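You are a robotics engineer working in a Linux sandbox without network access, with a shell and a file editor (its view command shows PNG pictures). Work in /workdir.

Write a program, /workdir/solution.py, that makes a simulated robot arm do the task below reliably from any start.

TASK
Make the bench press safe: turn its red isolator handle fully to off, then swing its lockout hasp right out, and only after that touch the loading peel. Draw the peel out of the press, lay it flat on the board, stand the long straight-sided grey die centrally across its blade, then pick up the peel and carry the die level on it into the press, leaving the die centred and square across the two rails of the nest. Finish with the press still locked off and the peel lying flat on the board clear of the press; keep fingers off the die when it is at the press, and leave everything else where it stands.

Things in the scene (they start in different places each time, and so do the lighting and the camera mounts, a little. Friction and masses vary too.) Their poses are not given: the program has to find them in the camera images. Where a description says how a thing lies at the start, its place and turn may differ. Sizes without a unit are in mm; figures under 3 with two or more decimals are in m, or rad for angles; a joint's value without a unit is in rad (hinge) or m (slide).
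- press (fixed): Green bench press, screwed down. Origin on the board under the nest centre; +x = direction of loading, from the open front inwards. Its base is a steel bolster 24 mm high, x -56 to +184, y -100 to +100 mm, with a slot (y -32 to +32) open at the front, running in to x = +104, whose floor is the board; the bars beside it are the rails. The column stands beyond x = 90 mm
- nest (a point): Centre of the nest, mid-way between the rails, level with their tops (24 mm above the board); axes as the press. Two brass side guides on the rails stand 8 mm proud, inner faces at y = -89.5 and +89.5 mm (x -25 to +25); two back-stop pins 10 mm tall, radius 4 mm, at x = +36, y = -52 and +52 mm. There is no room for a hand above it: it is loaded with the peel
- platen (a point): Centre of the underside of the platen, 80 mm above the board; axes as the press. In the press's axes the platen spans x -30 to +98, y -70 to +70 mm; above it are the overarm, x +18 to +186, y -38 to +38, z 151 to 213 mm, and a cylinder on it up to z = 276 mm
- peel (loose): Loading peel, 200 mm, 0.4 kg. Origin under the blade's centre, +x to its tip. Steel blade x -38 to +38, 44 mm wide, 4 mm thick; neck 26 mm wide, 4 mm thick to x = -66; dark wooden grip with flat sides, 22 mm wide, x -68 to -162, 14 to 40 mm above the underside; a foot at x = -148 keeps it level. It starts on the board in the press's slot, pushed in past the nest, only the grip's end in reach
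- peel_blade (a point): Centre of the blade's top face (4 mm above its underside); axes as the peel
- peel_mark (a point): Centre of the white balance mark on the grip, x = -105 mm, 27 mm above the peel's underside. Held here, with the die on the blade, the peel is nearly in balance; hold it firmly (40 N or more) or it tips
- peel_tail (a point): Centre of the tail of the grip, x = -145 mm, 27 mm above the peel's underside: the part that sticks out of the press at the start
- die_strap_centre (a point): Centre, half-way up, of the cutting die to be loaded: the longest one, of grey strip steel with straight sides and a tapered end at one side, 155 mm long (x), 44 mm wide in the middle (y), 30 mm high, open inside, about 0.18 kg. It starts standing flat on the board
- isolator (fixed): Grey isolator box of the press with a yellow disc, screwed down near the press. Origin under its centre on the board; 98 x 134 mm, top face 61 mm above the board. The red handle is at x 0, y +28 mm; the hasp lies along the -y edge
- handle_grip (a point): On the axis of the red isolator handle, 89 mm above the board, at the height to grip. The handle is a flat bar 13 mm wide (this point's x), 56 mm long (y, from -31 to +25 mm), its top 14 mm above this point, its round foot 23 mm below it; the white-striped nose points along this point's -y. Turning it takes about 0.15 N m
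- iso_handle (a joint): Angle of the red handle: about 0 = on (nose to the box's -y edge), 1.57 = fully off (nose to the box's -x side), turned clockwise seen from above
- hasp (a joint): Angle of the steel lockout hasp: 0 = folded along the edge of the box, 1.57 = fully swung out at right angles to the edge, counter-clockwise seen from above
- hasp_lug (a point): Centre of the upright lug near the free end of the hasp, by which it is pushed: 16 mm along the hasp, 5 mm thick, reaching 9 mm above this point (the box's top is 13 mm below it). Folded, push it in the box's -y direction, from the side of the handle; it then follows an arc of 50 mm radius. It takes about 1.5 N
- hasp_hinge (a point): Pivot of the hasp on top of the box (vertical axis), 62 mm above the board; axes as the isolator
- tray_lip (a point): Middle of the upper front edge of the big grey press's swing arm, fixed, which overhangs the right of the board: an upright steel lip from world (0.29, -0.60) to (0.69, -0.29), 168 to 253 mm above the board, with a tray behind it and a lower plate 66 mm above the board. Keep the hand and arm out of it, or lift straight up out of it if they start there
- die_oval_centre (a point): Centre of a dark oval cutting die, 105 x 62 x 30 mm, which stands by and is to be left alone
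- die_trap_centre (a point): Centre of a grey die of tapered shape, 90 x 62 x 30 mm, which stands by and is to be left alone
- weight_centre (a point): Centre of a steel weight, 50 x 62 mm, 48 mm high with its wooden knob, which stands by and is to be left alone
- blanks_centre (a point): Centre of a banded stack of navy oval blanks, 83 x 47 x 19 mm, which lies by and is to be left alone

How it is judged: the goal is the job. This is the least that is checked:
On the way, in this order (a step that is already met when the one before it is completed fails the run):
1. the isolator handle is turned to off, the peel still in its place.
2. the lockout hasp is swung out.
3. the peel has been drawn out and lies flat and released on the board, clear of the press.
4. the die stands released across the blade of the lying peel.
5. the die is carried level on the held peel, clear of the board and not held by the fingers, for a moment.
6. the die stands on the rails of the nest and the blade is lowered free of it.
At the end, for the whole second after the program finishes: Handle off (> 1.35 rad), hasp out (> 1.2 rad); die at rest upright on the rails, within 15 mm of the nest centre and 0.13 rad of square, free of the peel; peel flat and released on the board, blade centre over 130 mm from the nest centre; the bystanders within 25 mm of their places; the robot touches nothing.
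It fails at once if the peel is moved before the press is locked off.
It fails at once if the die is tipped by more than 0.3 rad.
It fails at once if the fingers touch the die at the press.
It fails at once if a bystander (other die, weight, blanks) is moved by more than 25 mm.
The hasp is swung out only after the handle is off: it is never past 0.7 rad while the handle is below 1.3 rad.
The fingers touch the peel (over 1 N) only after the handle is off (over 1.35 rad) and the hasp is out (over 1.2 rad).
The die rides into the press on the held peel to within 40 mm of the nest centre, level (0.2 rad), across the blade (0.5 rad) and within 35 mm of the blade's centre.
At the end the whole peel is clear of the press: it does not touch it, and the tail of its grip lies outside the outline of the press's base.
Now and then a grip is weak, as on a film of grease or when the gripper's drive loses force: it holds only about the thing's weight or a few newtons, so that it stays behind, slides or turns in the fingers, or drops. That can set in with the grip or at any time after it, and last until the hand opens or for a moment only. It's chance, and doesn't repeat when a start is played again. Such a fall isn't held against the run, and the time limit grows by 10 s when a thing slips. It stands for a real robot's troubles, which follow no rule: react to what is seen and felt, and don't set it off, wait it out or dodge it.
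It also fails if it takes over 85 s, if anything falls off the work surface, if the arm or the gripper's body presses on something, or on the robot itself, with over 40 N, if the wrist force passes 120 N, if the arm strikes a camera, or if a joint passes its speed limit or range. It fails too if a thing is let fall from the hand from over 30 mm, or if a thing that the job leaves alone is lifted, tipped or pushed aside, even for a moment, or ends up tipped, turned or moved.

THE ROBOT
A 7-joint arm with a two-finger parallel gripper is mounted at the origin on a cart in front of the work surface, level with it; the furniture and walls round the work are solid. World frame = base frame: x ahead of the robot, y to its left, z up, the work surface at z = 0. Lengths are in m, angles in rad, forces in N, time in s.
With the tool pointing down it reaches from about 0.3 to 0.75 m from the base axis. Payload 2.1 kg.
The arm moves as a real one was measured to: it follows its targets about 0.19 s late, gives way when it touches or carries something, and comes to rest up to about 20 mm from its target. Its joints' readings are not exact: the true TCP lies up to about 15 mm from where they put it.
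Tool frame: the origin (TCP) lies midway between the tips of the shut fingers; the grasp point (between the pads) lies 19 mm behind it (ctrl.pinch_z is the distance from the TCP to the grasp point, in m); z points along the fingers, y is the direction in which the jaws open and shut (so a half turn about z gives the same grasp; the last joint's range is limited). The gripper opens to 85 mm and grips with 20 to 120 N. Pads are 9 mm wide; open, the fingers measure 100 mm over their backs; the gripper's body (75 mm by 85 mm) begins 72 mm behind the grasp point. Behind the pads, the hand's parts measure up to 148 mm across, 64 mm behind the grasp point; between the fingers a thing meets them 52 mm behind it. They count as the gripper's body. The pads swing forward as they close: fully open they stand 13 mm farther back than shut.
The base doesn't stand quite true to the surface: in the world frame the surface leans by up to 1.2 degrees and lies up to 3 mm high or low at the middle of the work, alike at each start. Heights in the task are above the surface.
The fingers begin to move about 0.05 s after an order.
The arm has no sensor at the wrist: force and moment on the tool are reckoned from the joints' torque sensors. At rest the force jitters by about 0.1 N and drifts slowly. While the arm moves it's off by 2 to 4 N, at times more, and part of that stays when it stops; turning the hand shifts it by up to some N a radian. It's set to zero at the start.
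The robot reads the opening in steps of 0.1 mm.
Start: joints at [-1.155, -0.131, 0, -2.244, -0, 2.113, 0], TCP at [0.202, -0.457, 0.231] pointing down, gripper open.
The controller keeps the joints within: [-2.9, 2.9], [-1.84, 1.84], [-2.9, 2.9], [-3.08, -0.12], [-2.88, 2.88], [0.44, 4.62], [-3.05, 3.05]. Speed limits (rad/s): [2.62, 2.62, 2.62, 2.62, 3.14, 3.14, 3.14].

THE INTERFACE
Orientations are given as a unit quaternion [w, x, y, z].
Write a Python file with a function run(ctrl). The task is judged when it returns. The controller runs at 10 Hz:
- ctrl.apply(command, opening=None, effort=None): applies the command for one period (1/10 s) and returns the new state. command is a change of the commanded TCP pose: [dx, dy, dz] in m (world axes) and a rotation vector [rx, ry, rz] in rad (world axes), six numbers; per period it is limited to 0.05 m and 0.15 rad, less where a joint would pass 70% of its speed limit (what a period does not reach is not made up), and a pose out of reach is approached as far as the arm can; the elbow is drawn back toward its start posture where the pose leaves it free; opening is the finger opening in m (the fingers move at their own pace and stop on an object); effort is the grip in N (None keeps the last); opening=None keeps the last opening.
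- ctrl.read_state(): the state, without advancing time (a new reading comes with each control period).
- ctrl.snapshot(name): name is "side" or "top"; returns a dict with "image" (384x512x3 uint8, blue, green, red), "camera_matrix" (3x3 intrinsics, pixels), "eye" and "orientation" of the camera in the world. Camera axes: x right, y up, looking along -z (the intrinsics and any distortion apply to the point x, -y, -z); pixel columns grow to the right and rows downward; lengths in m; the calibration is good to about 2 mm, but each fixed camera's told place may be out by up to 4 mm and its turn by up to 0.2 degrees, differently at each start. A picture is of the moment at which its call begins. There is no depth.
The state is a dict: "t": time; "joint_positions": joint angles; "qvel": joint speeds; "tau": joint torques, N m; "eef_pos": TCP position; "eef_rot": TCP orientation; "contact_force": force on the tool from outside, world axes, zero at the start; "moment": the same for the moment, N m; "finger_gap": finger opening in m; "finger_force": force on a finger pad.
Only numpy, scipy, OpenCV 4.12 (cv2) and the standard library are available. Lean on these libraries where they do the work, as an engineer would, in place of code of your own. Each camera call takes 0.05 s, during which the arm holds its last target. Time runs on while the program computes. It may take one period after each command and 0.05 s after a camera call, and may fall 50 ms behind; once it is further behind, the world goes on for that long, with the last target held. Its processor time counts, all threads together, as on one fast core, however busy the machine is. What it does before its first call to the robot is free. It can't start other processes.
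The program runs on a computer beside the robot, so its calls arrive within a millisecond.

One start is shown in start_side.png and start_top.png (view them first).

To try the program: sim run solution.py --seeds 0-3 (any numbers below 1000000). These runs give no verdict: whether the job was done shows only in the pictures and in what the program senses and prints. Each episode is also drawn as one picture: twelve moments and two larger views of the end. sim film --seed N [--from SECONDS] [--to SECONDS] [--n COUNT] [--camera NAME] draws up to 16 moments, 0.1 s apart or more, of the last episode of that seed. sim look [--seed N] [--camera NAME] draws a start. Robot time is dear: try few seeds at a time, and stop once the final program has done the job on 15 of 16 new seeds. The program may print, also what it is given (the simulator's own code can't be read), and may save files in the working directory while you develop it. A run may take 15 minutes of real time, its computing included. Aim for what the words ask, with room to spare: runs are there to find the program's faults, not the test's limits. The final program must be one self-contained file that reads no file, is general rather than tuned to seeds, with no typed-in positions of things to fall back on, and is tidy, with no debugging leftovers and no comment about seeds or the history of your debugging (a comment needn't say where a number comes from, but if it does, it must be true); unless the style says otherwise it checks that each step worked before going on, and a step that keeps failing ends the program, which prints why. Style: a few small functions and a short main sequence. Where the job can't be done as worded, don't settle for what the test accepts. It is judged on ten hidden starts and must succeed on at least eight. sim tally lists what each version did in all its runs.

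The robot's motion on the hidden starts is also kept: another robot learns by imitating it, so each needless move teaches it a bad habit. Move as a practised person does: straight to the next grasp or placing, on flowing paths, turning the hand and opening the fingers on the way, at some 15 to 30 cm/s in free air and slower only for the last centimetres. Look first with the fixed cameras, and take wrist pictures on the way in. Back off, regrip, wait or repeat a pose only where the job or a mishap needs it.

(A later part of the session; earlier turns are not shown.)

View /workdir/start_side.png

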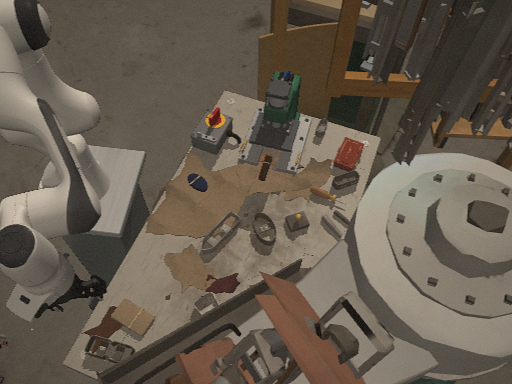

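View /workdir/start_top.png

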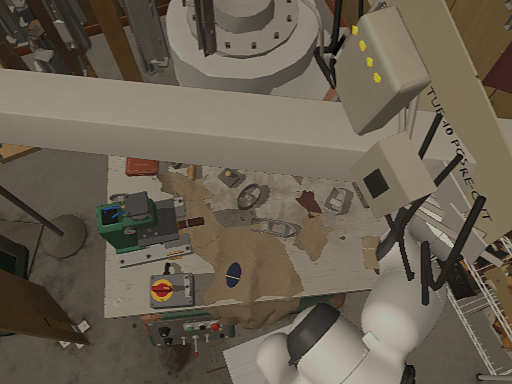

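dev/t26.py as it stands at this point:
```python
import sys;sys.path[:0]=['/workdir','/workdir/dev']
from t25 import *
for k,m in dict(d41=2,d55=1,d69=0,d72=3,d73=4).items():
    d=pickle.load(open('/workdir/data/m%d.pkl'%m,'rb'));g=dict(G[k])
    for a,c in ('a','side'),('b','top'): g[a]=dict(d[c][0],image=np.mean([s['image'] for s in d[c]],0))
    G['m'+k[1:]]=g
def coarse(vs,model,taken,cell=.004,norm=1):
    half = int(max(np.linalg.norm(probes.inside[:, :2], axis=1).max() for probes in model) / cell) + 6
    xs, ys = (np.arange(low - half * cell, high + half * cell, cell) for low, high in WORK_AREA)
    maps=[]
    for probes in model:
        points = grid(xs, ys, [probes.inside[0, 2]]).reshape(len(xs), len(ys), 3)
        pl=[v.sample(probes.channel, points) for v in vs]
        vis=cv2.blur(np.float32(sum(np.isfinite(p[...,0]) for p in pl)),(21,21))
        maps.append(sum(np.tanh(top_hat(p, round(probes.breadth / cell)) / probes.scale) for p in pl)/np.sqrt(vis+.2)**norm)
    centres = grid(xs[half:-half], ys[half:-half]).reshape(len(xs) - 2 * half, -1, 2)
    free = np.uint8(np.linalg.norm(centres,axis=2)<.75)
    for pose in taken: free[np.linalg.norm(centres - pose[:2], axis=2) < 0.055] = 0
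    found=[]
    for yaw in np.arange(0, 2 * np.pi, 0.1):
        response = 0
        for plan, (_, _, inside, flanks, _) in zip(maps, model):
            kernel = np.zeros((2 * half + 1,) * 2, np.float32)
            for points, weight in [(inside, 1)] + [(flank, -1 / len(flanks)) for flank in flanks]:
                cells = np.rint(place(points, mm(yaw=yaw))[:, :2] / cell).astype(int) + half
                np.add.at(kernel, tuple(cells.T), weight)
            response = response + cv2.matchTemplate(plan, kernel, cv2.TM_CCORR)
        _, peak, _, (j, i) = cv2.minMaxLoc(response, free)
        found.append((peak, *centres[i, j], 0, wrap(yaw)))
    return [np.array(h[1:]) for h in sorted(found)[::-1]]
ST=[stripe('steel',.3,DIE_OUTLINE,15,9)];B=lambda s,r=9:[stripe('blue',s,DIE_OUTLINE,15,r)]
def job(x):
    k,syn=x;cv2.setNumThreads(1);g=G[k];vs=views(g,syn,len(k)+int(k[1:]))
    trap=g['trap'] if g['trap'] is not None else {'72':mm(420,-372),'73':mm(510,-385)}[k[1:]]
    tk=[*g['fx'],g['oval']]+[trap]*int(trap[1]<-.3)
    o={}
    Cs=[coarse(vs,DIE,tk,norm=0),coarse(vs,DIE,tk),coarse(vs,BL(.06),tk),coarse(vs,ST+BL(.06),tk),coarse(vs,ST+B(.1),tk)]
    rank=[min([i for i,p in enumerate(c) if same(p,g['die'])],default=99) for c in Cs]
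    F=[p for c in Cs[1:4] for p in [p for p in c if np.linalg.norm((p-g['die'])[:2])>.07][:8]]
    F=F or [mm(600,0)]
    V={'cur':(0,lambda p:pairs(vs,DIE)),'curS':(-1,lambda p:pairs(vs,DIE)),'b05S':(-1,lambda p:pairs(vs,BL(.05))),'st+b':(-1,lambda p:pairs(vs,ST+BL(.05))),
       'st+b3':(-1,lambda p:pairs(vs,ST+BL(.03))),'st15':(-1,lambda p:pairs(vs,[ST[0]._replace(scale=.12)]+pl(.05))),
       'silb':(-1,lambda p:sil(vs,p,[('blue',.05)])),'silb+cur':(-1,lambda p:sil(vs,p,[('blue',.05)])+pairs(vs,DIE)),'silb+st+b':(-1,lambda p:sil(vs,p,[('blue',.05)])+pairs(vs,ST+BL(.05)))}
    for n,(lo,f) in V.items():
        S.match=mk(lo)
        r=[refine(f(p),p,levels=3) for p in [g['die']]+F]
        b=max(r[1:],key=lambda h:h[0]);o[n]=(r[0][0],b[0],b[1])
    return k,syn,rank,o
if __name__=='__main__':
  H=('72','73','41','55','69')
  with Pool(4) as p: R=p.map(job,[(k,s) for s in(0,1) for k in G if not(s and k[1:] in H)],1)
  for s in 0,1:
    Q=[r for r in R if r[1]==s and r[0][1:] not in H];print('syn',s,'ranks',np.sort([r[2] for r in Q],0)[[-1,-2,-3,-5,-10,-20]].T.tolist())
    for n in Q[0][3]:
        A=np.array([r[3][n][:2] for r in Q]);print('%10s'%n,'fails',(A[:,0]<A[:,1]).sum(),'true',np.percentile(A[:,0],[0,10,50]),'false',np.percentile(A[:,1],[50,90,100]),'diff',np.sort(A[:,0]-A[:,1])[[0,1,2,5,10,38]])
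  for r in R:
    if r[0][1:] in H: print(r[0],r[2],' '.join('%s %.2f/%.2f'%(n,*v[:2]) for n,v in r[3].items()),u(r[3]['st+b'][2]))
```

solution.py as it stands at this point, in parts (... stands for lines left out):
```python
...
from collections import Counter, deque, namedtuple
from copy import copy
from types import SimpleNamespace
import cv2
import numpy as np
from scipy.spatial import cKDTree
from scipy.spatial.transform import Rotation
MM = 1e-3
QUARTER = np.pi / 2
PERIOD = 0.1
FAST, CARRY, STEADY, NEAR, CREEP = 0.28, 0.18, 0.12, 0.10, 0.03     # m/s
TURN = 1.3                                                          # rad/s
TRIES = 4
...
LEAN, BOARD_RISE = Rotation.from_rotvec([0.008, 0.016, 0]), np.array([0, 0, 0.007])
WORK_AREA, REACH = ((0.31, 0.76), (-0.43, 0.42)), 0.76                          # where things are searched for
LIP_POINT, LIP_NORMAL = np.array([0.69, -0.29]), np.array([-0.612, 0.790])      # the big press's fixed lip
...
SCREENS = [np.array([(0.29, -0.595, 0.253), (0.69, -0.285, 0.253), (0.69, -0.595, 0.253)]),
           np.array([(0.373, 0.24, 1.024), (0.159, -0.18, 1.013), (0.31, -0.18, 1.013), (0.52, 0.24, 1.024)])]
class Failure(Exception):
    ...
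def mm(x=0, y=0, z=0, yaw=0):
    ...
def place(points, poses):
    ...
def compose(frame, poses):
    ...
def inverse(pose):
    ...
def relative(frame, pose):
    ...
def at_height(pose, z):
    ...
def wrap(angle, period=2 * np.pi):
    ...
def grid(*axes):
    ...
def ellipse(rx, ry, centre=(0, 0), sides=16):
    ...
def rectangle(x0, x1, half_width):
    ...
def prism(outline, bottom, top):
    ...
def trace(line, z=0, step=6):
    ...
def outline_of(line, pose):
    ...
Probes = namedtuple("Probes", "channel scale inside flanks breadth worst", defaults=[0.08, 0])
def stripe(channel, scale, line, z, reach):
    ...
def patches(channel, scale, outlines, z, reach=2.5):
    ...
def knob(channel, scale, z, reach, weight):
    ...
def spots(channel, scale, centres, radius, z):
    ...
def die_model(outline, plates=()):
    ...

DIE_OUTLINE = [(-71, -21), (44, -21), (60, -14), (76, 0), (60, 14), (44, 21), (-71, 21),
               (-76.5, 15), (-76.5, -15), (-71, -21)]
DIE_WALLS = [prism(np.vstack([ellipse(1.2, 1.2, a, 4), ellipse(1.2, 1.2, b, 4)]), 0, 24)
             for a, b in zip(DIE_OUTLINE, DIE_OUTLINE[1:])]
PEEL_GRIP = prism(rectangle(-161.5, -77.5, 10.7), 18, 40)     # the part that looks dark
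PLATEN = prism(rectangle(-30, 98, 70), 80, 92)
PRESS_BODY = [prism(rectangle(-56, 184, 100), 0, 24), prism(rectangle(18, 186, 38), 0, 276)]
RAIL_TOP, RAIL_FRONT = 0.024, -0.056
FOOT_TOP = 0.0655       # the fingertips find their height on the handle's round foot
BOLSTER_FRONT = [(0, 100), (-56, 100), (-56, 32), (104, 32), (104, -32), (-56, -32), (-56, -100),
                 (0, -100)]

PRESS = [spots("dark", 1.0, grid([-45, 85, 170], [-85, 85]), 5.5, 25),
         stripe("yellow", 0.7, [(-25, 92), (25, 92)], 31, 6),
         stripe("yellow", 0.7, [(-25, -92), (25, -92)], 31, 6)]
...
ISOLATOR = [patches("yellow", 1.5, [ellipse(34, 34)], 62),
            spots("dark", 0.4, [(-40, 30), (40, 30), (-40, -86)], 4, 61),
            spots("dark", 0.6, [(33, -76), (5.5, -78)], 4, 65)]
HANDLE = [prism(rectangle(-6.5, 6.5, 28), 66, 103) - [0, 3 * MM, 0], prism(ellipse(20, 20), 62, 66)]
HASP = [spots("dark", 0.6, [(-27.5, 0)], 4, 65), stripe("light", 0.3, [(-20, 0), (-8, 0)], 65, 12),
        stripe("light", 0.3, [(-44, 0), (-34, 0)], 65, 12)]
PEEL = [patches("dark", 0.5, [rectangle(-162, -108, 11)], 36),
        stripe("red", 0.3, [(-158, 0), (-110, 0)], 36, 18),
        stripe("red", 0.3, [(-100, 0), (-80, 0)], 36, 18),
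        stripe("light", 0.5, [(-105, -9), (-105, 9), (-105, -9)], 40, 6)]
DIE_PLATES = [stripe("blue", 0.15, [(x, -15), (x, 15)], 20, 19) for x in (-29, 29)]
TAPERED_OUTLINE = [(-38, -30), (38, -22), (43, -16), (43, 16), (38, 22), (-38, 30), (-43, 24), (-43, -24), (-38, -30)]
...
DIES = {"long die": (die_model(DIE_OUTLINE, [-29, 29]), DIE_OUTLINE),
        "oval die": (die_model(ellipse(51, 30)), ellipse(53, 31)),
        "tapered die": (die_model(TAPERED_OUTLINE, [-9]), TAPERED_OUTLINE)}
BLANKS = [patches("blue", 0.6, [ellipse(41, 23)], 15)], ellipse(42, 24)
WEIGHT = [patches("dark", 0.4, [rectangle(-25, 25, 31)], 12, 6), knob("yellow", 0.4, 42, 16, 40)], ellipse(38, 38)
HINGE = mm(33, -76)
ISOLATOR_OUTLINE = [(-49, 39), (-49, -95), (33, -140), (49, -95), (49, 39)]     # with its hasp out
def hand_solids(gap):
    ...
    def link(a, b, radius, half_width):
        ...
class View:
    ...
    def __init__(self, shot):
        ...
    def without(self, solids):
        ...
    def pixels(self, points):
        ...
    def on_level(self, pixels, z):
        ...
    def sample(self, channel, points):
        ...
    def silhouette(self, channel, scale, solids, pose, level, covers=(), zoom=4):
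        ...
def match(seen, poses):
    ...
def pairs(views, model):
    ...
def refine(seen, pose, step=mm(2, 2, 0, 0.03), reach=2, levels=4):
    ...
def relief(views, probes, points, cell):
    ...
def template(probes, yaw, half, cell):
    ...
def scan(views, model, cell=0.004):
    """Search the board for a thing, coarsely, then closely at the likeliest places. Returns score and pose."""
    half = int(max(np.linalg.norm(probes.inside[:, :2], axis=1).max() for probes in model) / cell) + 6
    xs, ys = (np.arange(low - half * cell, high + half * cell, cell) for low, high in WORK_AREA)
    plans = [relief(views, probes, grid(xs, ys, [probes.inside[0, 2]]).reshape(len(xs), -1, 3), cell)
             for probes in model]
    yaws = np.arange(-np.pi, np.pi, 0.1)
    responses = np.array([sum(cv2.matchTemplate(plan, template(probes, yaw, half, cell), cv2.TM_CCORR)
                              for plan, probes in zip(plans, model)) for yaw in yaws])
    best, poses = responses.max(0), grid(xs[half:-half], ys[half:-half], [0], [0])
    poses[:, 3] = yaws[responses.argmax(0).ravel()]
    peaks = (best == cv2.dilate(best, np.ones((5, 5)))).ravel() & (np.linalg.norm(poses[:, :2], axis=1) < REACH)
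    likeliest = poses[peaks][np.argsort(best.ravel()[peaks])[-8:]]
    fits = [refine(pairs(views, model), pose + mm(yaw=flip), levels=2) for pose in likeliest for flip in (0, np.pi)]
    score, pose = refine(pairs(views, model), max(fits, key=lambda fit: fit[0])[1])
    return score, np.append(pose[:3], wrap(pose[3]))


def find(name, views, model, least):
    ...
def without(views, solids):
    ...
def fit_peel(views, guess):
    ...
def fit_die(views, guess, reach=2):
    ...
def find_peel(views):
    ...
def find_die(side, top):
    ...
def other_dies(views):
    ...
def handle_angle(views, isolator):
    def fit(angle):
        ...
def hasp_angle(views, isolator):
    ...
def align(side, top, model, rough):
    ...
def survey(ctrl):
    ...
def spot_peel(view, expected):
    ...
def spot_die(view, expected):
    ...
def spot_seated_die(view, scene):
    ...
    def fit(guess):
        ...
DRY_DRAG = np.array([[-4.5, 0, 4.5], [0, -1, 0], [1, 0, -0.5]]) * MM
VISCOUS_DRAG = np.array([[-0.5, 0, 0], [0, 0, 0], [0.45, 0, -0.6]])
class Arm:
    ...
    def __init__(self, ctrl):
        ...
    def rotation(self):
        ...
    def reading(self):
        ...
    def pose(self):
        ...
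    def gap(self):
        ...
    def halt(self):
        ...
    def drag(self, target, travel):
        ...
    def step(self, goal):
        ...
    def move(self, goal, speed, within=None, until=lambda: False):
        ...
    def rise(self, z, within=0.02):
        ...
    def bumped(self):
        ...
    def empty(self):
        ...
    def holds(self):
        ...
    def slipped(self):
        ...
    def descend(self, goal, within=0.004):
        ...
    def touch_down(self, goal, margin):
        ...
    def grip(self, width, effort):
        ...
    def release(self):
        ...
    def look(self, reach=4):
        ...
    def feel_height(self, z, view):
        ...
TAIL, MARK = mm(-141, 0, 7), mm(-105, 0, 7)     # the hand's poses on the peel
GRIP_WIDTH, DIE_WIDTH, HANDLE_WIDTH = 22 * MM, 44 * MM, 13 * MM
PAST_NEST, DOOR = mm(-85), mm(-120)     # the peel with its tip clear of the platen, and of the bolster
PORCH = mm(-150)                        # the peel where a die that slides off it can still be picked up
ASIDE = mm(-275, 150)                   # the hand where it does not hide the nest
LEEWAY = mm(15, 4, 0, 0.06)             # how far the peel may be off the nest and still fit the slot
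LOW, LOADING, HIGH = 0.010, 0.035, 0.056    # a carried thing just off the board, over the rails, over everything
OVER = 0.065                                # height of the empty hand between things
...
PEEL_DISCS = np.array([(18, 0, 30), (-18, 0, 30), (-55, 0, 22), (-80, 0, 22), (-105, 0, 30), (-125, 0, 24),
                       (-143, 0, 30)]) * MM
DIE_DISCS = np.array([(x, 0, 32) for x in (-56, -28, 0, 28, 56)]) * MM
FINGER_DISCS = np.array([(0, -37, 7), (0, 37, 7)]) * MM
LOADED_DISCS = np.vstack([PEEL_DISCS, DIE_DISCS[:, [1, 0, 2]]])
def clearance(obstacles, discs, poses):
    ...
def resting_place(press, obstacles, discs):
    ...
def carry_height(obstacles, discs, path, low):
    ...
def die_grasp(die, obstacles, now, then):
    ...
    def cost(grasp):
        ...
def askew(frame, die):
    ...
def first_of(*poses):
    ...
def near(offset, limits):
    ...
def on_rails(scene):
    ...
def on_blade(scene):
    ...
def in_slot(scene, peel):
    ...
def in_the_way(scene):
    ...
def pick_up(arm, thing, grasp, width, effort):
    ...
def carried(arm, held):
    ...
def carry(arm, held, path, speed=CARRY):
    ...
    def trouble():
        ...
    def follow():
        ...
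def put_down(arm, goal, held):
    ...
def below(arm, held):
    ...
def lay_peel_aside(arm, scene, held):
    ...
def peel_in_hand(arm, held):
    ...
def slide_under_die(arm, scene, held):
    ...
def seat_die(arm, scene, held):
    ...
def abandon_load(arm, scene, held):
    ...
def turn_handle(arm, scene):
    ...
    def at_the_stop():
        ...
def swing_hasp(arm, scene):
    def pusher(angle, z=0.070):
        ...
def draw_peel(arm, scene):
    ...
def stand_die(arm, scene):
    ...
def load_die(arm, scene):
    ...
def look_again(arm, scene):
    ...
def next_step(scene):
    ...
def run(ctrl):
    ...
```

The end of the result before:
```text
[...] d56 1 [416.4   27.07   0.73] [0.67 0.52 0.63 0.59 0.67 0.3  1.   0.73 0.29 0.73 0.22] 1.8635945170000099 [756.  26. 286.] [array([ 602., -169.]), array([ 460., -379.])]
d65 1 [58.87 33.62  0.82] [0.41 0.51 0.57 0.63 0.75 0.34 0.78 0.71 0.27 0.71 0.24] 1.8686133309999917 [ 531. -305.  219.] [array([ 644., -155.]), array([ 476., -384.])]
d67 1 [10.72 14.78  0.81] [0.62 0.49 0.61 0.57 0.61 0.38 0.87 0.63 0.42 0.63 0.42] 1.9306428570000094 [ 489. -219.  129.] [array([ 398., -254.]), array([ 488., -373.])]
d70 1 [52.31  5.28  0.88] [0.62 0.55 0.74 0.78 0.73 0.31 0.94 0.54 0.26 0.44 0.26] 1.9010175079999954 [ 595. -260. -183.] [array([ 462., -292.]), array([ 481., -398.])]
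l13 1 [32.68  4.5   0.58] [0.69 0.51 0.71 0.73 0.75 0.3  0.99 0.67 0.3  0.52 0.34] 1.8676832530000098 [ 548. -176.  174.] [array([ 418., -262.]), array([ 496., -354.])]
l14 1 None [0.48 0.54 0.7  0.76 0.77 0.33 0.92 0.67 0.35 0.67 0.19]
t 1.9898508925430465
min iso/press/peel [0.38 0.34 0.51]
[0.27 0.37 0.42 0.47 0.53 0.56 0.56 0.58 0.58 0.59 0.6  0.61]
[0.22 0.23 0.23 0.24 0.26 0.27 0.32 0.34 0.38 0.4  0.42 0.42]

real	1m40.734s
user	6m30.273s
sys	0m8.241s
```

```bash
cd /workdir && python3 - <<'E'
s=open('solution.py').read()
def rep(a,b):
    global s
    assert s.count(a)==1,a
    s=s.replace(a,b)
def cut(a,b,new):
    global s
    i=s.index(a);j=s.index(b,i);s=s[:i]+new+s[j:]
cut('    yaws = np.arange(-np.pi','def find(','''    centres = grid(xs[half:-half], ys[half:-half])
    reachable, found = np.linalg.norm(centres, axis=1) < REACH, []
    for yaw in np.arange(-np.pi, np.pi, 0.1):
        response = sum(cv2.matchTemplate(plan, template(probes, yaw, half, cell), cv2.TM_CCORR)
                       for plan, probes in zip(plans, model))
        peaks = np.flatnonzero((response == cv2.dilate(response, np.ones((5, 5)))).ravel() & reachable)
        found += [(response.flat[i], *centres[i], 0, yaw) for i in peaks[response.flat[peaks].argsort()[-5:]]]
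    fits = [refine(pairs(views, model), np.array(hit[1:]), levels=2) for hit in sorted(found)[-20:]]
    return refine(pairs(views, model), max(fits, key=lambda fit: fit[0])[1])


''')
rep("prism(rectangle(-56, 184, 100), 0, 24), prism","prism(rectangle(-60, 188, 104), 0, 40), prism")
open('solution.py','w').write(s)
E
time OMP_NUM_THREADS=1 python3 dev/t29.py
```

```text
d0 0 [  0.1    0.72   1.03   0.29   0.15   0.57   0.28 314.64   8.     2.     0.  ] [0.64 0.5  0.67 0.61 0.5  0.76 0.94 0.68 0.76 0.68 0.68 0.76] 2.1710213890000003 [ 555. -238.  -19.] [array([ 584., -136.]), array([ 450., -408.])]
d1 0 [  0.21   0.59   0.5    0.09   0.15   0.19   0.11 324.99   4.     0.     0.  ] [0.62 0.51 0.71 0.74 0.69 0.61 0.99 0.66 0.61 0.58 0.58 0.61] 2.275863225 [681. -97. 304.] [array([ 422., -270.]), array([ 492., -371.])]
d2 0 [  0.51   0.03   0.71   0.28   0.49   0.92   0.23 309.38   0.     2.     0.  ] [0.65 0.48 0.7  0.77 0.78 0.7  0.88 0.69 0.7  0.69 0.69 0.7 ] 2.147157349 [623. -98. -69.] [array([ 436., -228.]), array([ 464., -366.])]
d3 0 [  0.9    0.41   1.96   0.17   0.04   0.26   0.14 352.97   4.     2.     0.  ] [0.71 0.59 0.66 0.8  0.21 0.88 0.77 0.76 0.77 0.76 0.76 0.88] 2.038830733 [ 521. -214.  192.] [array([ 605., -165.]), array([ 464., -362.])]
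d5 0 [  0.86   1.47   1.12   0.03   0.24   0.93   0.04 311.07   0.     0.     0.  ] [0.69 0.56 0.7  0.66 0.65 0.72 0.77 0.74 0.72 0.74 0.72] 2.024134155 [501. -88. 287.] [array([ 420., -229.]), array([ 508., -349.])]
d6 0 [  0.08   0.22   0.52   0.22   0.29   0.78   0.04 326.64   0.     0.     5.  ] [0.66 0.54 0.58 0.75 0.73 0.9  0.99 0.57 0.9  0.5  0.14 0.9 ] 2.2044058530000004 [ 389. -278.  272.] [array([ 558., -179.]), array([ 558., -179.])]
d7 0 [  1.44   0.47   1.95   0.17   0.39   0.5    0.   308.65   0.     2.     0.  ] [0.68 0.52 0.57 0.55 0.58 0.72 0.98 0.7  0.72 0.7  0.7  0.72] 2.181776811 [ 524. -254.  243.] [array([ 630., -120.]), array([ 455., -403.])]
d8 0 [  0.15   0.16   1.02   0.23   0.26   0.4    0.16 320.11   0.     2.     0.  ] [0.72 0.57 0.59 0.47 0.57 0.93 0.96 0.64 0.93 0.64 0.65 0.93] 2.041018577999999 [ 592. -156.    0.] [array([ 435., -272.]), array([ 480., -407.])]
d9 0 [  0.2    0.53   1.39   0.13   0.21   0.89   0.13 300.22   0.     2.     0.  ] [0.69 0.51 0.62 0.5  0.41 0.9  0.93 0.82 0.9  0.82 0.82 0.9 ] 2.1034130410000005 [ 637. -156.   68.] [array([ 431., -239.]), array([ 444., -379.])]
d12 0 [  0.43   0.41   0.42   0.21   0.08   0.44   0.19 350.86   0.     0.     0.  ] [0.64 0.58 0.65 0.75 0.28 0.92 0.69 0.65 0.69 0.65 0.65 0.92] 1.9966768039999998 [ 513. -170. -272.] [array([ 658., -137.]), array([ 489., -353.])]
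d13 0 [  0.14   0.16   0.39   0.33   0.51   0.16   0.05 323.92   0.     2.     0.  ] [0.62 0.55 0.6  0.57 0.65 0.95 0.79 0.63 0.79 0.63 0.63 0.95] 2.0260468000000014 [ 425. -266.  281.] [array([ 600., -159.]), array([ 459., -388.])]
d15 0 [  0.48   0.41   0.2    0.16   0.08   0.84   0.17 308.68   0.     0.     0.  ] [0.63 0.54 0.58 0.62 0.45 0.92 0.91 0.83 0.91 0.83 0.83 0.92] 2.064090811 [ 417. -241.   -1.] [array([ 625., -194.]), array([ 455., -347.])]
d16 0 [  0.41   0.16   0.32   0.29   0.22   1.08   0.32 301.28   0.     0.     0.  ] [0.69 0.57 0.64 0.73 0.77 0.58 0.85 0.77 0.58 0.77 0.58] 2.023200623000001 [ 632. -210. -213.] [array([ 459., -284.]), array([ 451., -394.])]
d17 0 [  0.21   1.16   1.56   0.18   0.27   0.8    0.13 304.35   0.     2.     0.  ] [0.66 0.51 0.68 0.73 0.32 0.94 0.98 0.79 0.94 0.79 0.79 0.94] 2.1339506860000004 [ 455. -221. -279.] [array([ 606., -148.]), array([ 447., -362.])]
d18 0 [  0.69   0.34   0.71   0.13   0.25   0.22   0.12 321.05   0.     2.     0.  ] [0.69 0.56 0.65 0.77 0.73 0.84 0.98 0.59 0.84 0.55 0.55 0.84] 2.170848309 [ 573. -194. -244.] [array([489., -90.]), array([ 454., -387.])]
d19 0 [  0.41   0.72   1.79   0.27   0.02   0.86   0.16 311.6    0.     0.     0.  ] [0.55 0.55 0.66 0.6  0.63 0.93 0.98 0.51 0.93 0.5  0.5  0.93] 2.1314894009999996 [ 411. -250.  162.] [array([ 587., -169.]), array([ 456., -402.])]
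d20 0 [  0.42   0.09   0.34   0.47   0.2    0.35   0.08 316.64   4.     0.     0.  ] [0.6  0.56 0.69 0.74 0.76 0.93 1.   0.69 0.93 0.69 0.69 0.93] 2.069813227000001 [ 437. -267.   12.] [array([ 599., -158.]), array([ 474., -395.])]
d21 0 [  0.75   0.09   0.18   0.09   0.11   0.46   0.24 341.56   0.     0.     0.  ] [0.61 0.55 0.66 0.63 0.68 0.77 0.88 0.63 0.77 0.63 0.63 0.77] 2.062156505000001 [ 403. -207. -228.] [array([ 654., -135.]), array([ 467., -371.])]
d23 0 [  0.13   0.34   0.92   0.23   0.3    0.96   0.12 316.     0.     0.     0.  ] [0.67 0.57 0.66 0.68 0.74 0.95 1.   0.6  0.95 0.6  0.6  0.95] 2.0561015279999992 [ 447. -195. -190.] [array([ 578., -158.]), array([ 454., -396.])]
d25 0 [  0.07   0.78   0.35   0.08   0.19   0.57   0.18 315.73   4.     0.     0.  ] [0.68 0.57 0.68 0.72 0.77 0.66 0.93 0.66 0.66 0.66 0.66 0.66] 2.180803912000002 [ 488. -230. -137.] [array([ 635., -144.]), array([ 459., -387.])]
d26 0 [  0.35   0.72   1.14   0.09   0.25   1.13   0.01 316.69   0.     2.     0.  ] [0.63 0.53 0.7  0.81 0.78 0.82 0.88 0.63 0.82 0.63 0.63 0.82] 2.1166236100000013 [ 439. -130. -187.] [array([610., -74.]), array([ 423., -364.])]
d28 0 [  0.34   0.03   0.93   0.21   0.22   0.69   0.15 317.06   4.     0.     5.  ] [0.66 0.54 0.67 0.64 0.67 0.8  0.79 0.46 0.79 0.46 0.34 0.8 ] 2.0294295079999998 [ 390. -198.  -10.] [array([ 593., -151.]), array([ 593., -151.])]
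d29 0 [  0.14   0.22   0.31   0.41   0.16   0.56   0.36 320.84   4.     0.     0.  ] [0.65 0.52 0.61 0.5  0.66 0.79 0.99 0.68 0.79 0.68 0.68 0.79] 2.176468688 [ 498. -108.   -1.] [array([ 394., -237.]), array([ 440., -383.])]
d30 0 [  0.17   0.22   0.47   0.14   0.18   0.61   0.02 323.37   0.     2.     5.  ] [0.59 0.53 0.66 0.75 0.78 0.91 0.6  0.51 0.6  0.33 0.35 0.91] 2.0492846339999993 [ 378. -321. -154.] [array([ 619., -172.]), array([ 619., -172.])]
d31 0 [  0.19   0.53   0.7    0.07   0.13   0.26   0.29 326.01   4.     2.     0.  ] [0.73 0.55 0.63 0.52 0.73 0.63 0.79 0.72 0.63 0.72 0.63] 2.0696338559999994 [ 645. -182. -276.] [array([ 494., -258.]), array([ 453., -391.])]
d32 0 [  0.13   0.16   0.79   0.2    0.08   1.09   1.93 315.6    0.     0.     5.  ] [0.6  0.51 0.68 0.54 0.44 0.69 0.62 0.47 0.62 0.42 0.3  0.69] 2.0834851200000024 [ 436. -222.  270.] [array([ 615., -161.]), array([ 615., -161.])]
d34 0 [  0.38   0.03   0.5    0.26   0.39   0.44   0.08 306.37   4.     0.     0.  ] [0.6  0.51 0.65 0.54 0.69 0.87 0.88 0.76 0.87 0.76 0.76 0.87] 2.125094144000002 [ 499. -212. -211.] [array([ 619., -168.]), array([ 457., -389.])]
d35 0 [  0.2    0.41   0.53   0.15   0.32   0.5    0.18 306.99   0.     2.     0.  ] [0.63 0.45 0.57 0.51 0.64 0.75 0.97 0.78 0.75 0.78 0.75] 2.0003800490000003 [ 657. -132. -296.] [array([ 458., -219.]), array([ 484., -343.])]
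d36 0 [  0.6    0.41   1.34   0.3    0.13   0.77   0.26 303.35   0.     0.     0.  ] [0.65 0.41 0.53 0.55 0.66 0.76 0.76 0.58 0.76 0.58 0.58 0.76] 2.10376329 [ 496. -182.  281.] [array([ 632., -110.]), array([ 489., -363.])]
d37 0 [0.3  0.03 2.19 0.11 0.15 0.28 0.24 0.22 0.   0.   5.  ] [0.69 0.51 0.68 0.55 0.71 0.86 0.78 0.47 0.78 0.43 0.26 0.86] 1.9053931549999987 [ 523. -197.  197.] [array([ 612., -146.]), array([ 612., -146.])]
d38 0 [  0.42   0.16   1.48   0.3    0.08   0.39   0.24 323.3    4.     0.     0.  ] [0.64 0.57 0.7  0.74 0.73 0.9  0.55 0.63 0.55 0.63 0.55 0.9 ] 1.962443381 [ 509. -188. -172.] [array([ 464., -368.]), array([ 710., -142.])]
d39 0 [  0.42   0.03   0.85   0.21   0.33   0.33   0.23 332.62   0.     0.     0.  ] [0.69 0.54 0.74 0.77 0.75 0.85 0.76 0.54 0.76 0.55 0.51 0.85] 1.9728152729999984 [ 365. -232.  310.] [array([ 572., -165.]), array([ 443., -378.])]
d40 0 [  0.25   0.41   0.89   0.15   0.2    0.77   0.   329.03   0.     0.     0.  ] [0.61 0.54 0.59 0.45 0.6  0.71 0.96 0.81 0.71 0.81 0.71] 2.041570248999996 [655. -73. 230.] [array([ 420., -271.]), array([ 444., -383.])]
d41 0 [  0.22   0.53   1.14   0.27   0.04   0.5    0.52 310.73   0.     0.     0.  ] [0.65 0.5  0.59 0.53 0.56 0.37 0.94 0.62 0.37 0.62 0.37] 2.058934995999998 [ 668. -222. -282.] [array([ 462., -280.]), array([ 487., -382.])]
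d42 0 [  0.27   0.34   1.11   0.33   0.04   0.55   0.35 336.47   0.     0.     0.  ] [0.64 0.5  0.62 0.68 0.7  0.87 0.76 0.62 0.76 0.62 0.62 0.87] 2.08217488 [ 483. -213.   85.] [array([ 641., -158.]), array([ 470., -396.])]
d43 0 [  0.08   0.41   1.08   0.11   0.11   0.04   0.18 300.1    0.     0.     0.  ] [0.64 0.53 0.59 0.71 0.7  0.84 1.   0.55 0.84 0.52 0.44 0.84] 2.1187770890000017 [ 408. -200.  205.] [array([ 588., -128.]), array([ 467., -396.])]
d44 0 [  0.28   0.34   0.9    0.23   0.12   0.21   0.24 320.92   0.     0.     0.  ] [0.61 0.54 0.71 0.76 0.77 0.59 0.98 0.61 0.59 0.57 0.57 0.59] 2.143205679999994 [ 503. -279.  300.] [array([ 352., -314.]), array([ 456., -383.])]
d45 0 [  0.66   0.03   1.75   0.11   0.11   4.29   0.13 297.1    0.     0.     0.  ] [0.54 0.49 0.61 0.76 0.69 0.74 0.92 0.65 0.74 0.65 0.65 0.74] 2.0778230299999976 [ 472. -231.  274.] [array([ 569., -152.]), array([ 452., -344.])]
d46 0 [  0.59   0.66   1.47   0.27   0.35   0.48   0.06 333.38   4.     0.     0.  ] [0.67 0.56 0.71 0.75 0.74 0.56 0.97 0.52 0.56 0.48 0.48 0.56] 2.1995006159999946 [ 526. -253.  216.] [array([ 553., -134.]), array([ 440., -386.])]
d47 0 [  0.21   0.03   0.48   0.16   0.3    0.18   0.24 329.89   0.     2.     0.  ] [0.69 0.62 0.7  0.75 0.77 0.93 0.97 0.67 0.93 0.67 0.67 0.93] 2.0992485359999975 [ 598. -150.  -21.] [array([ 442., -265.]), array([ 473., -392.])]
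d48 0 [  0.59   0.41   0.43   0.3    0.22   0.92   0.17 300.36   4.     0.     0.  ] [0.6  0.51 0.72 0.61 0.72 0.74 0.99 0.68 0.74 0.68 0.68 0.74] 2.0299212199999985 [ 388. -259. -112.] [array([ 573., -184.]), array([ 479., -397.])]
d49 0 [  0.3    0.53   1.23   0.08   0.14   0.08   0.28 324.87   4.     0.     0.  ] [0.66 0.58 0.7  0.65 0.5  0.93 0.97 0.9  0.93 0.9  0.9  0.93] 1.9447835960000006 [ 464. -213.  172.] [array([ 602., -141.]), array([ 428., -354.])]
d52 0 [  0.53   0.41   1.36   0.13   0.16   0.35   0.15 320.94   0.     0.     0.  ] [0.68 0.47 0.51 0.56 0.63 0.91 0.95 0.68 0.91 0.68 0.68 0.91] 2.0639195729999997 [ 371. -270.   56.] [array([ 599., -187.]), array([ 511., -372.])]
d53 0 [  1.09   1.16   0.63   0.11   0.25   0.43   0.14 337.45   0.     0.     0.  ] [0.69 0.52 0.56 0.46 0.68 0.86 0.97 0.71 0.86 0.71 0.71 0.86] 2.0206313629999997 [ 545.  -80. -100.] [array([ 454., -221.]), array([ 455., -382.])]
d55 0 [  0.99   0.28   0.64   0.09   0.15   1.41   0.1  234.75   4.     2.     0.  ] [0.66 0.58 0.68 0.7  0.69 0.35 0.95 0.66 0.27 0.67 0.27] 2.014470422999999 [ 692. -176. -173.] [array([ 411., -259.]), array([ 461., -391.])]
d56 0 [  0.2    0.34   0.46   0.04   0.27   0.5    0.22 316.84   0.     2.     0.  ] [0.67 0.52 0.63 0.59 0.66 0.88 1.   0.73 0.88 0.73 0.73 0.88] 2.037458612000002 [ 466. -271.   -0.] [array([ 602., -169.]), array([ 460., -379.])]
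d57 0 [  0.4    0.03   0.7    0.14   0.22   0.73   0.35 300.94   0.     0.     0.  ] [0.56 0.49 0.64 0.64 0.71 0.91 0.86 0.81 0.86 0.81 0.81 0.91] 1.888959559 [ 590. -149. -218.] [array([ 392., -207.]), array([ 460., -365.])]
d58 0 [  0.41   0.03   1.19   0.34   0.17   1.16   0.17 313.56   0.     0.     0.  ] [0.7  0.51 0.64 0.75 0.76 0.93 0.99 0.79 0.93 0.79 0.79 0.93] 2.0182046560000018 [ 445. -235. -295.] [array([ 585., -165.]), array([ 439., -363.])]
d59 0 [  1.33   0.91   1.73   0.35   0.03   0.76   0.07 321.69   0.     0.     5.  ] [0.63 0.46 0.59 0.49 0.64 0.63 0.87 0.56 0.63 0.4  0.35 0.63] 2.0979897260000016 [ 641. -106.  234.] [array([ 394., -262.]), array([ 394., -262.])]
d60 0 [  0.1    0.34   0.72   0.19   0.08   1.08   0.28 297.08   0.     0.     0.  ] [0.69 0.5  0.64 0.52 0.67 0.89 1.   0.79 0.89 0.79 0.79 0.89] 2.0542621979999964 [ 442. -249.  155.] [array([ 576., -124.]), array([ 447., -392.])]
d61 0 [  0.37   0.22   1.81   0.06   0.32   0.1    0.27 300.48   0.     4.     0.  ] [0.61 0.51 0.63 0.72 0.77 0.61 0.92 0.64 0.61 0.46 0.46 0.61] 2.0513137520000058 [ 621. -202.  -29.] [array([ 463., -243.]), array([ 459., -389.])]
d62 0 [  0.28   0.28   0.64   0.01   0.05   0.22   0.29 315.79   0.     0.     5.  ] [0.66 0.56 0.67 0.74 0.76 0.61 0.99 0.64 0.61 0.4  0.25 0.61] 2.0706786269999995 [ 598. -192.  -12.] [array([ 400., -241.]), array([ 400., -241.])]
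d63 0 [  0.38   0.28   1.88   0.3    0.18   0.2    0.1  296.48   0.     2.     0.  ] [0.65 0.54 0.66 0.57 0.69 0.87 0.69 0.64 0.69 0.64 0.64 0.87] 1.987039590000002 [ 489. -210.  -21.] [array([ 642., -143.]), array([ 454., -380.])]
d64 0 [  0.56   0.34   1.93   0.32   0.14   0.56   0.16 325.76   0.     0.     0.  ] [0.66 0.56 0.68 0.68 0.69 0.79 0.99 0.8  0.79 0.8  0.79] 1.92318839 [ 495. -273.  238.] [array([ 554., -118.]), array([ 464., -375.])]
d65 0 [  0.52   0.59   0.81   0.11   0.04   1.31   0.2  294.93   0.     0.     0.  ] [0.51 0.51 0.57 0.63 0.63 0.74 0.78 0.74 0.74 0.74 0.74] 1.944512464000006 [ 490. -263.  -62.] [array([ 644., -155.]), array([ 474., -386.])]
d66 0 [  1.12   0.16   0.5    0.15   0.11   0.81   0.09 329.98   0.     0.     0.  ] [0.61 0.5  0.71 0.73 0.77 0.73 0.88 0.82 0.73 0.82 0.73] 1.973211212999999 [ 660. -140.  -80.] [array([ 479., -258.]), array([ 432., -362.])]
d69 0 [  0.54   0.16   0.92   0.11   0.1    0.37   0.21 328.81   0.     0.     0.  ] [0.67 0.62 0.69 0.67 0.71 0.67 0.97 0.78 0.67 0.78 0.67] 2.0778772020000034 [ 626. -255.   98.] [array([ 311., -288.]), array([ 450., -346.])]
d70 0 [  1.18   0.53   0.87   0.27   0.24   0.93   0.35 319.7    0.     0.     0.  ] [0.62 0.55 0.74 0.78 0.73 0.58 0.94 0.61 0.58 0.47 0.44 0.58] 2.222199629000002 [ 608. -211. -187.] [array([ 462., -292.]), array([ 481., -398.])]
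d71 0 [  0.37   0.16   0.4    0.16   0.15   0.49   0.3  312.49   0.     0.     0.  ] [0.61 0.5  0.68 0.75 0.78 0.94 0.98 0.83 0.94 0.83 0.83 0.94] 2.2249128859999985 [612. -87. 202.] [array([ 444., -229.]), array([ 463., -354.])]
d72 0 [  0.81   0.84   0.57   0.24   0.04   0.43   0.17 339.55   0.     0.     0.  ] [0.53 0.5  0.63 0.72 0.77 0.42 0.95 0.91 0.42 0.91 0.42] 2.0054916469999995 [ 534. -321. -202.] [array([ 576., -161.]), array([ 394., -361.])]
d73 0 [398.01   3.39   0.17   0.17   0.18   0.63   3.48 324.91   4.     0.     0.  ] [0.63 0.46 0.6  0.48 0.57 0.31 0.86 0.55 0.2  0.43 0.22] 2.043248466999998 [ 494.  140. -149.] [array([ 429., -278.]), array([ 463., -391.])]
l12 0 [  0.23   0.22   1.83   0.21   0.35   0.22   0.36 336.44   4.     0.     5.  ] [0.67 0.46 0.55 0.46 0.58 0.47 0.9  0.59 0.47 0.35 0.32 0.47] 2.1863156590000017 [ 639. -139. -128.] [array([ 441., -259.]), array([ 441., -259.])]
l13 0 [  0.18   0.03   0.58   0.23   0.32   0.14   0.11 301.2    0.     0.     0.  ] [0.69 0.51 0.71 0.73 0.75 0.68 0.99 0.67 0.68 0.54 0.54 0.68] 2.257669344 [ 553. -208. -136.] [array([ 418., -262.]), array([ 498., -354.])]
l15 0 [  1.23   0.34   1.04   0.56   0.17   0.35   0.23 309.84   0.     0.     0.  ] [0.51 0.48 0.66 0.71 0.7  0.92 0.96 0.69 0.92 0.69 0.69 0.92] 2.0942761700000005 [554. -47. -70.] [array([ 454., -222.]), array([ 488., -377.])]
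l16 0 [  0.13   0.22   0.73   0.74   0.22   0.71   0.11 336.77   0.     2.     0.  ] [0.72 0.58 0.7  0.7  0.76 0.9  1.   0.8  0.9  0.8  0.8  0.9 ] 2.0888597430000004 [ 437. -208.  -35.] [array([ 571., -133.]), array([ 448., -367.])]
l17 0 [0.24 0.09 0.78 0.21 0.2  0.6  0.19 0.21 0.   0.   5.  ] [0.64 0.6  0.66 0.49 0.71 0.87 0.89 0.42 0.87 0.39 0.29 0.87] 2.237907144999994 [ 511. -205. -246.] [array([ 662., -156.]), array([ 662., -156.])]
l18 0 [  1.64   0.97   0.36   0.24   0.15   0.49   0.18 336.63   0.     0.     0.  ] [0.62 0.53 0.66 0.7  0.72 0.88 0.99 0.56 0.88 0.56 0.56 0.88] 2.169272800999998 [ 486. -246. -229.] [array([ 627., -167.]), array([ 465., -397.])]
d0 1 None [0.64 0.5  0.67 0.61 0.5  0.28 0.94 0.68 0.26 0.68 0.22]
d6 1 None [0.66 0.54 0.58 0.75 0.73 0.17 0.99 0.57 0.17 0.14 0.17]
d11 1 [48.94 25.59  0.67] [0.64 0.48 0.57 0.49 0.62 0.33 0.82 0.5  0.33 0.5  0.33] 2.0200664860000046 [ 446. -137. -195.] [array([ 577., -113.]), array([ 469., -392.])]
d25 1 None [0.68 0.57 0.68 0.72 0.77 0.22 0.93 0.66 0.22 0.66 0.22]
d28 1 [323.27  78.87   0.93] [0.66 0.54 0.67 0.64 0.67 0.25 0.79 0.46 0.23 0.34 0.23] 1.9904057199999983 [633.  16. 225.] [array([ 593., -151.]), array([ 593., -151.])]
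d32 1 None [0.6  0.51 0.68 0.54 0.44 0.2  0.62 0.42 0.2  0.44 0.18]
d44 1 [375.06  67.     0.9 ] [0.61 0.54 0.71 0.76 0.77 0.27 0.98 0.61 0.27 0.57 0.27] 1.9861837919999914 [710.  34.  53.] [array([ 352., -314.]), array([ 456., -383.])]
d49 1 [49.28  0.37  1.28] [0.66 0.58 0.7  0.65 0.5  0.38 0.97 0.9  0.38 0.9  0.38] 1.9310356240000033 [ 471. -262. -142.] [array([ 602., -141.]), array([ 428., -354.])]
d50 1 None [0.64 0.48 0.58 0.5  0.63 0.35 0.9  0.84 0.35 0.84 0.19]
d56 1 None [0.67 0.52 0.63 0.59 0.66 0.31 1.   0.73 0.29 0.73 0.22]
d65 1 [60.9  37.25  0.81] [0.51 0.51 0.57 0.63 0.63 0.35 0.78 0.74 0.23 0.74 0.25] 2.0139819519999946 [ 532. -307.  215.] [array([ 644., -155.]), array([ 474., -386.])]
d67 1 [10.51 13.53  0.81] [0.62 0.49 0.61 0.57 0.61 0.38 0.87 0.63 0.42 0.63 0.42] 2.073145234000009 [ 489. -219.  131.] [array([ 398., -254.]), array([ 488., -373.])]
d70 1 [52.31  5.28  0.87] [0.62 0.55 0.74 0.78 0.73 0.31 0.94 0.61 0.26 0.44 0.26] 2.076175120000002 [ 595. -260. -183.] [array([ 462., -292.]), array([ 481., -398.])]
l13 1 [32.68  4.5   0.58] [0.69 0.51 0.71 0.73 0.75 0.3  0.99 0.67 0.3  0.53 0.34] 2.029969648000005 [ 548. -176.  174.] [array([ 418., -262.]), array([ 498., -354.])]
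l14 1 None [0.67 0.54 0.7  0.76 0.77 0.32 0.92 0.67 0.35 0.67 0.2 ]
l17 1 [36.3   0.91  0.71] [0.64 0.6  0.66 0.49 0.71 0.29 0.85 0.44 0.29 0.29 0.29] 1.9813996249999946 [ 482. -228. -245.] [array([ 662., -157.]), array([ 662., -157.])]
t 2.0656150527733335
min iso/press/peel [0.51 0.41 0.51]
[0.22 0.27 0.37 0.42 0.47 0.53 0.56 0.56 0.58 0.58 0.59 0.61]
[0.23 0.25 0.26 0.27 0.29 0.33 0.34 0.38 0.4  0.42 0.42 0.42]

real	1m44.011s
user	6m43.678s
sys	0m6.231s
```

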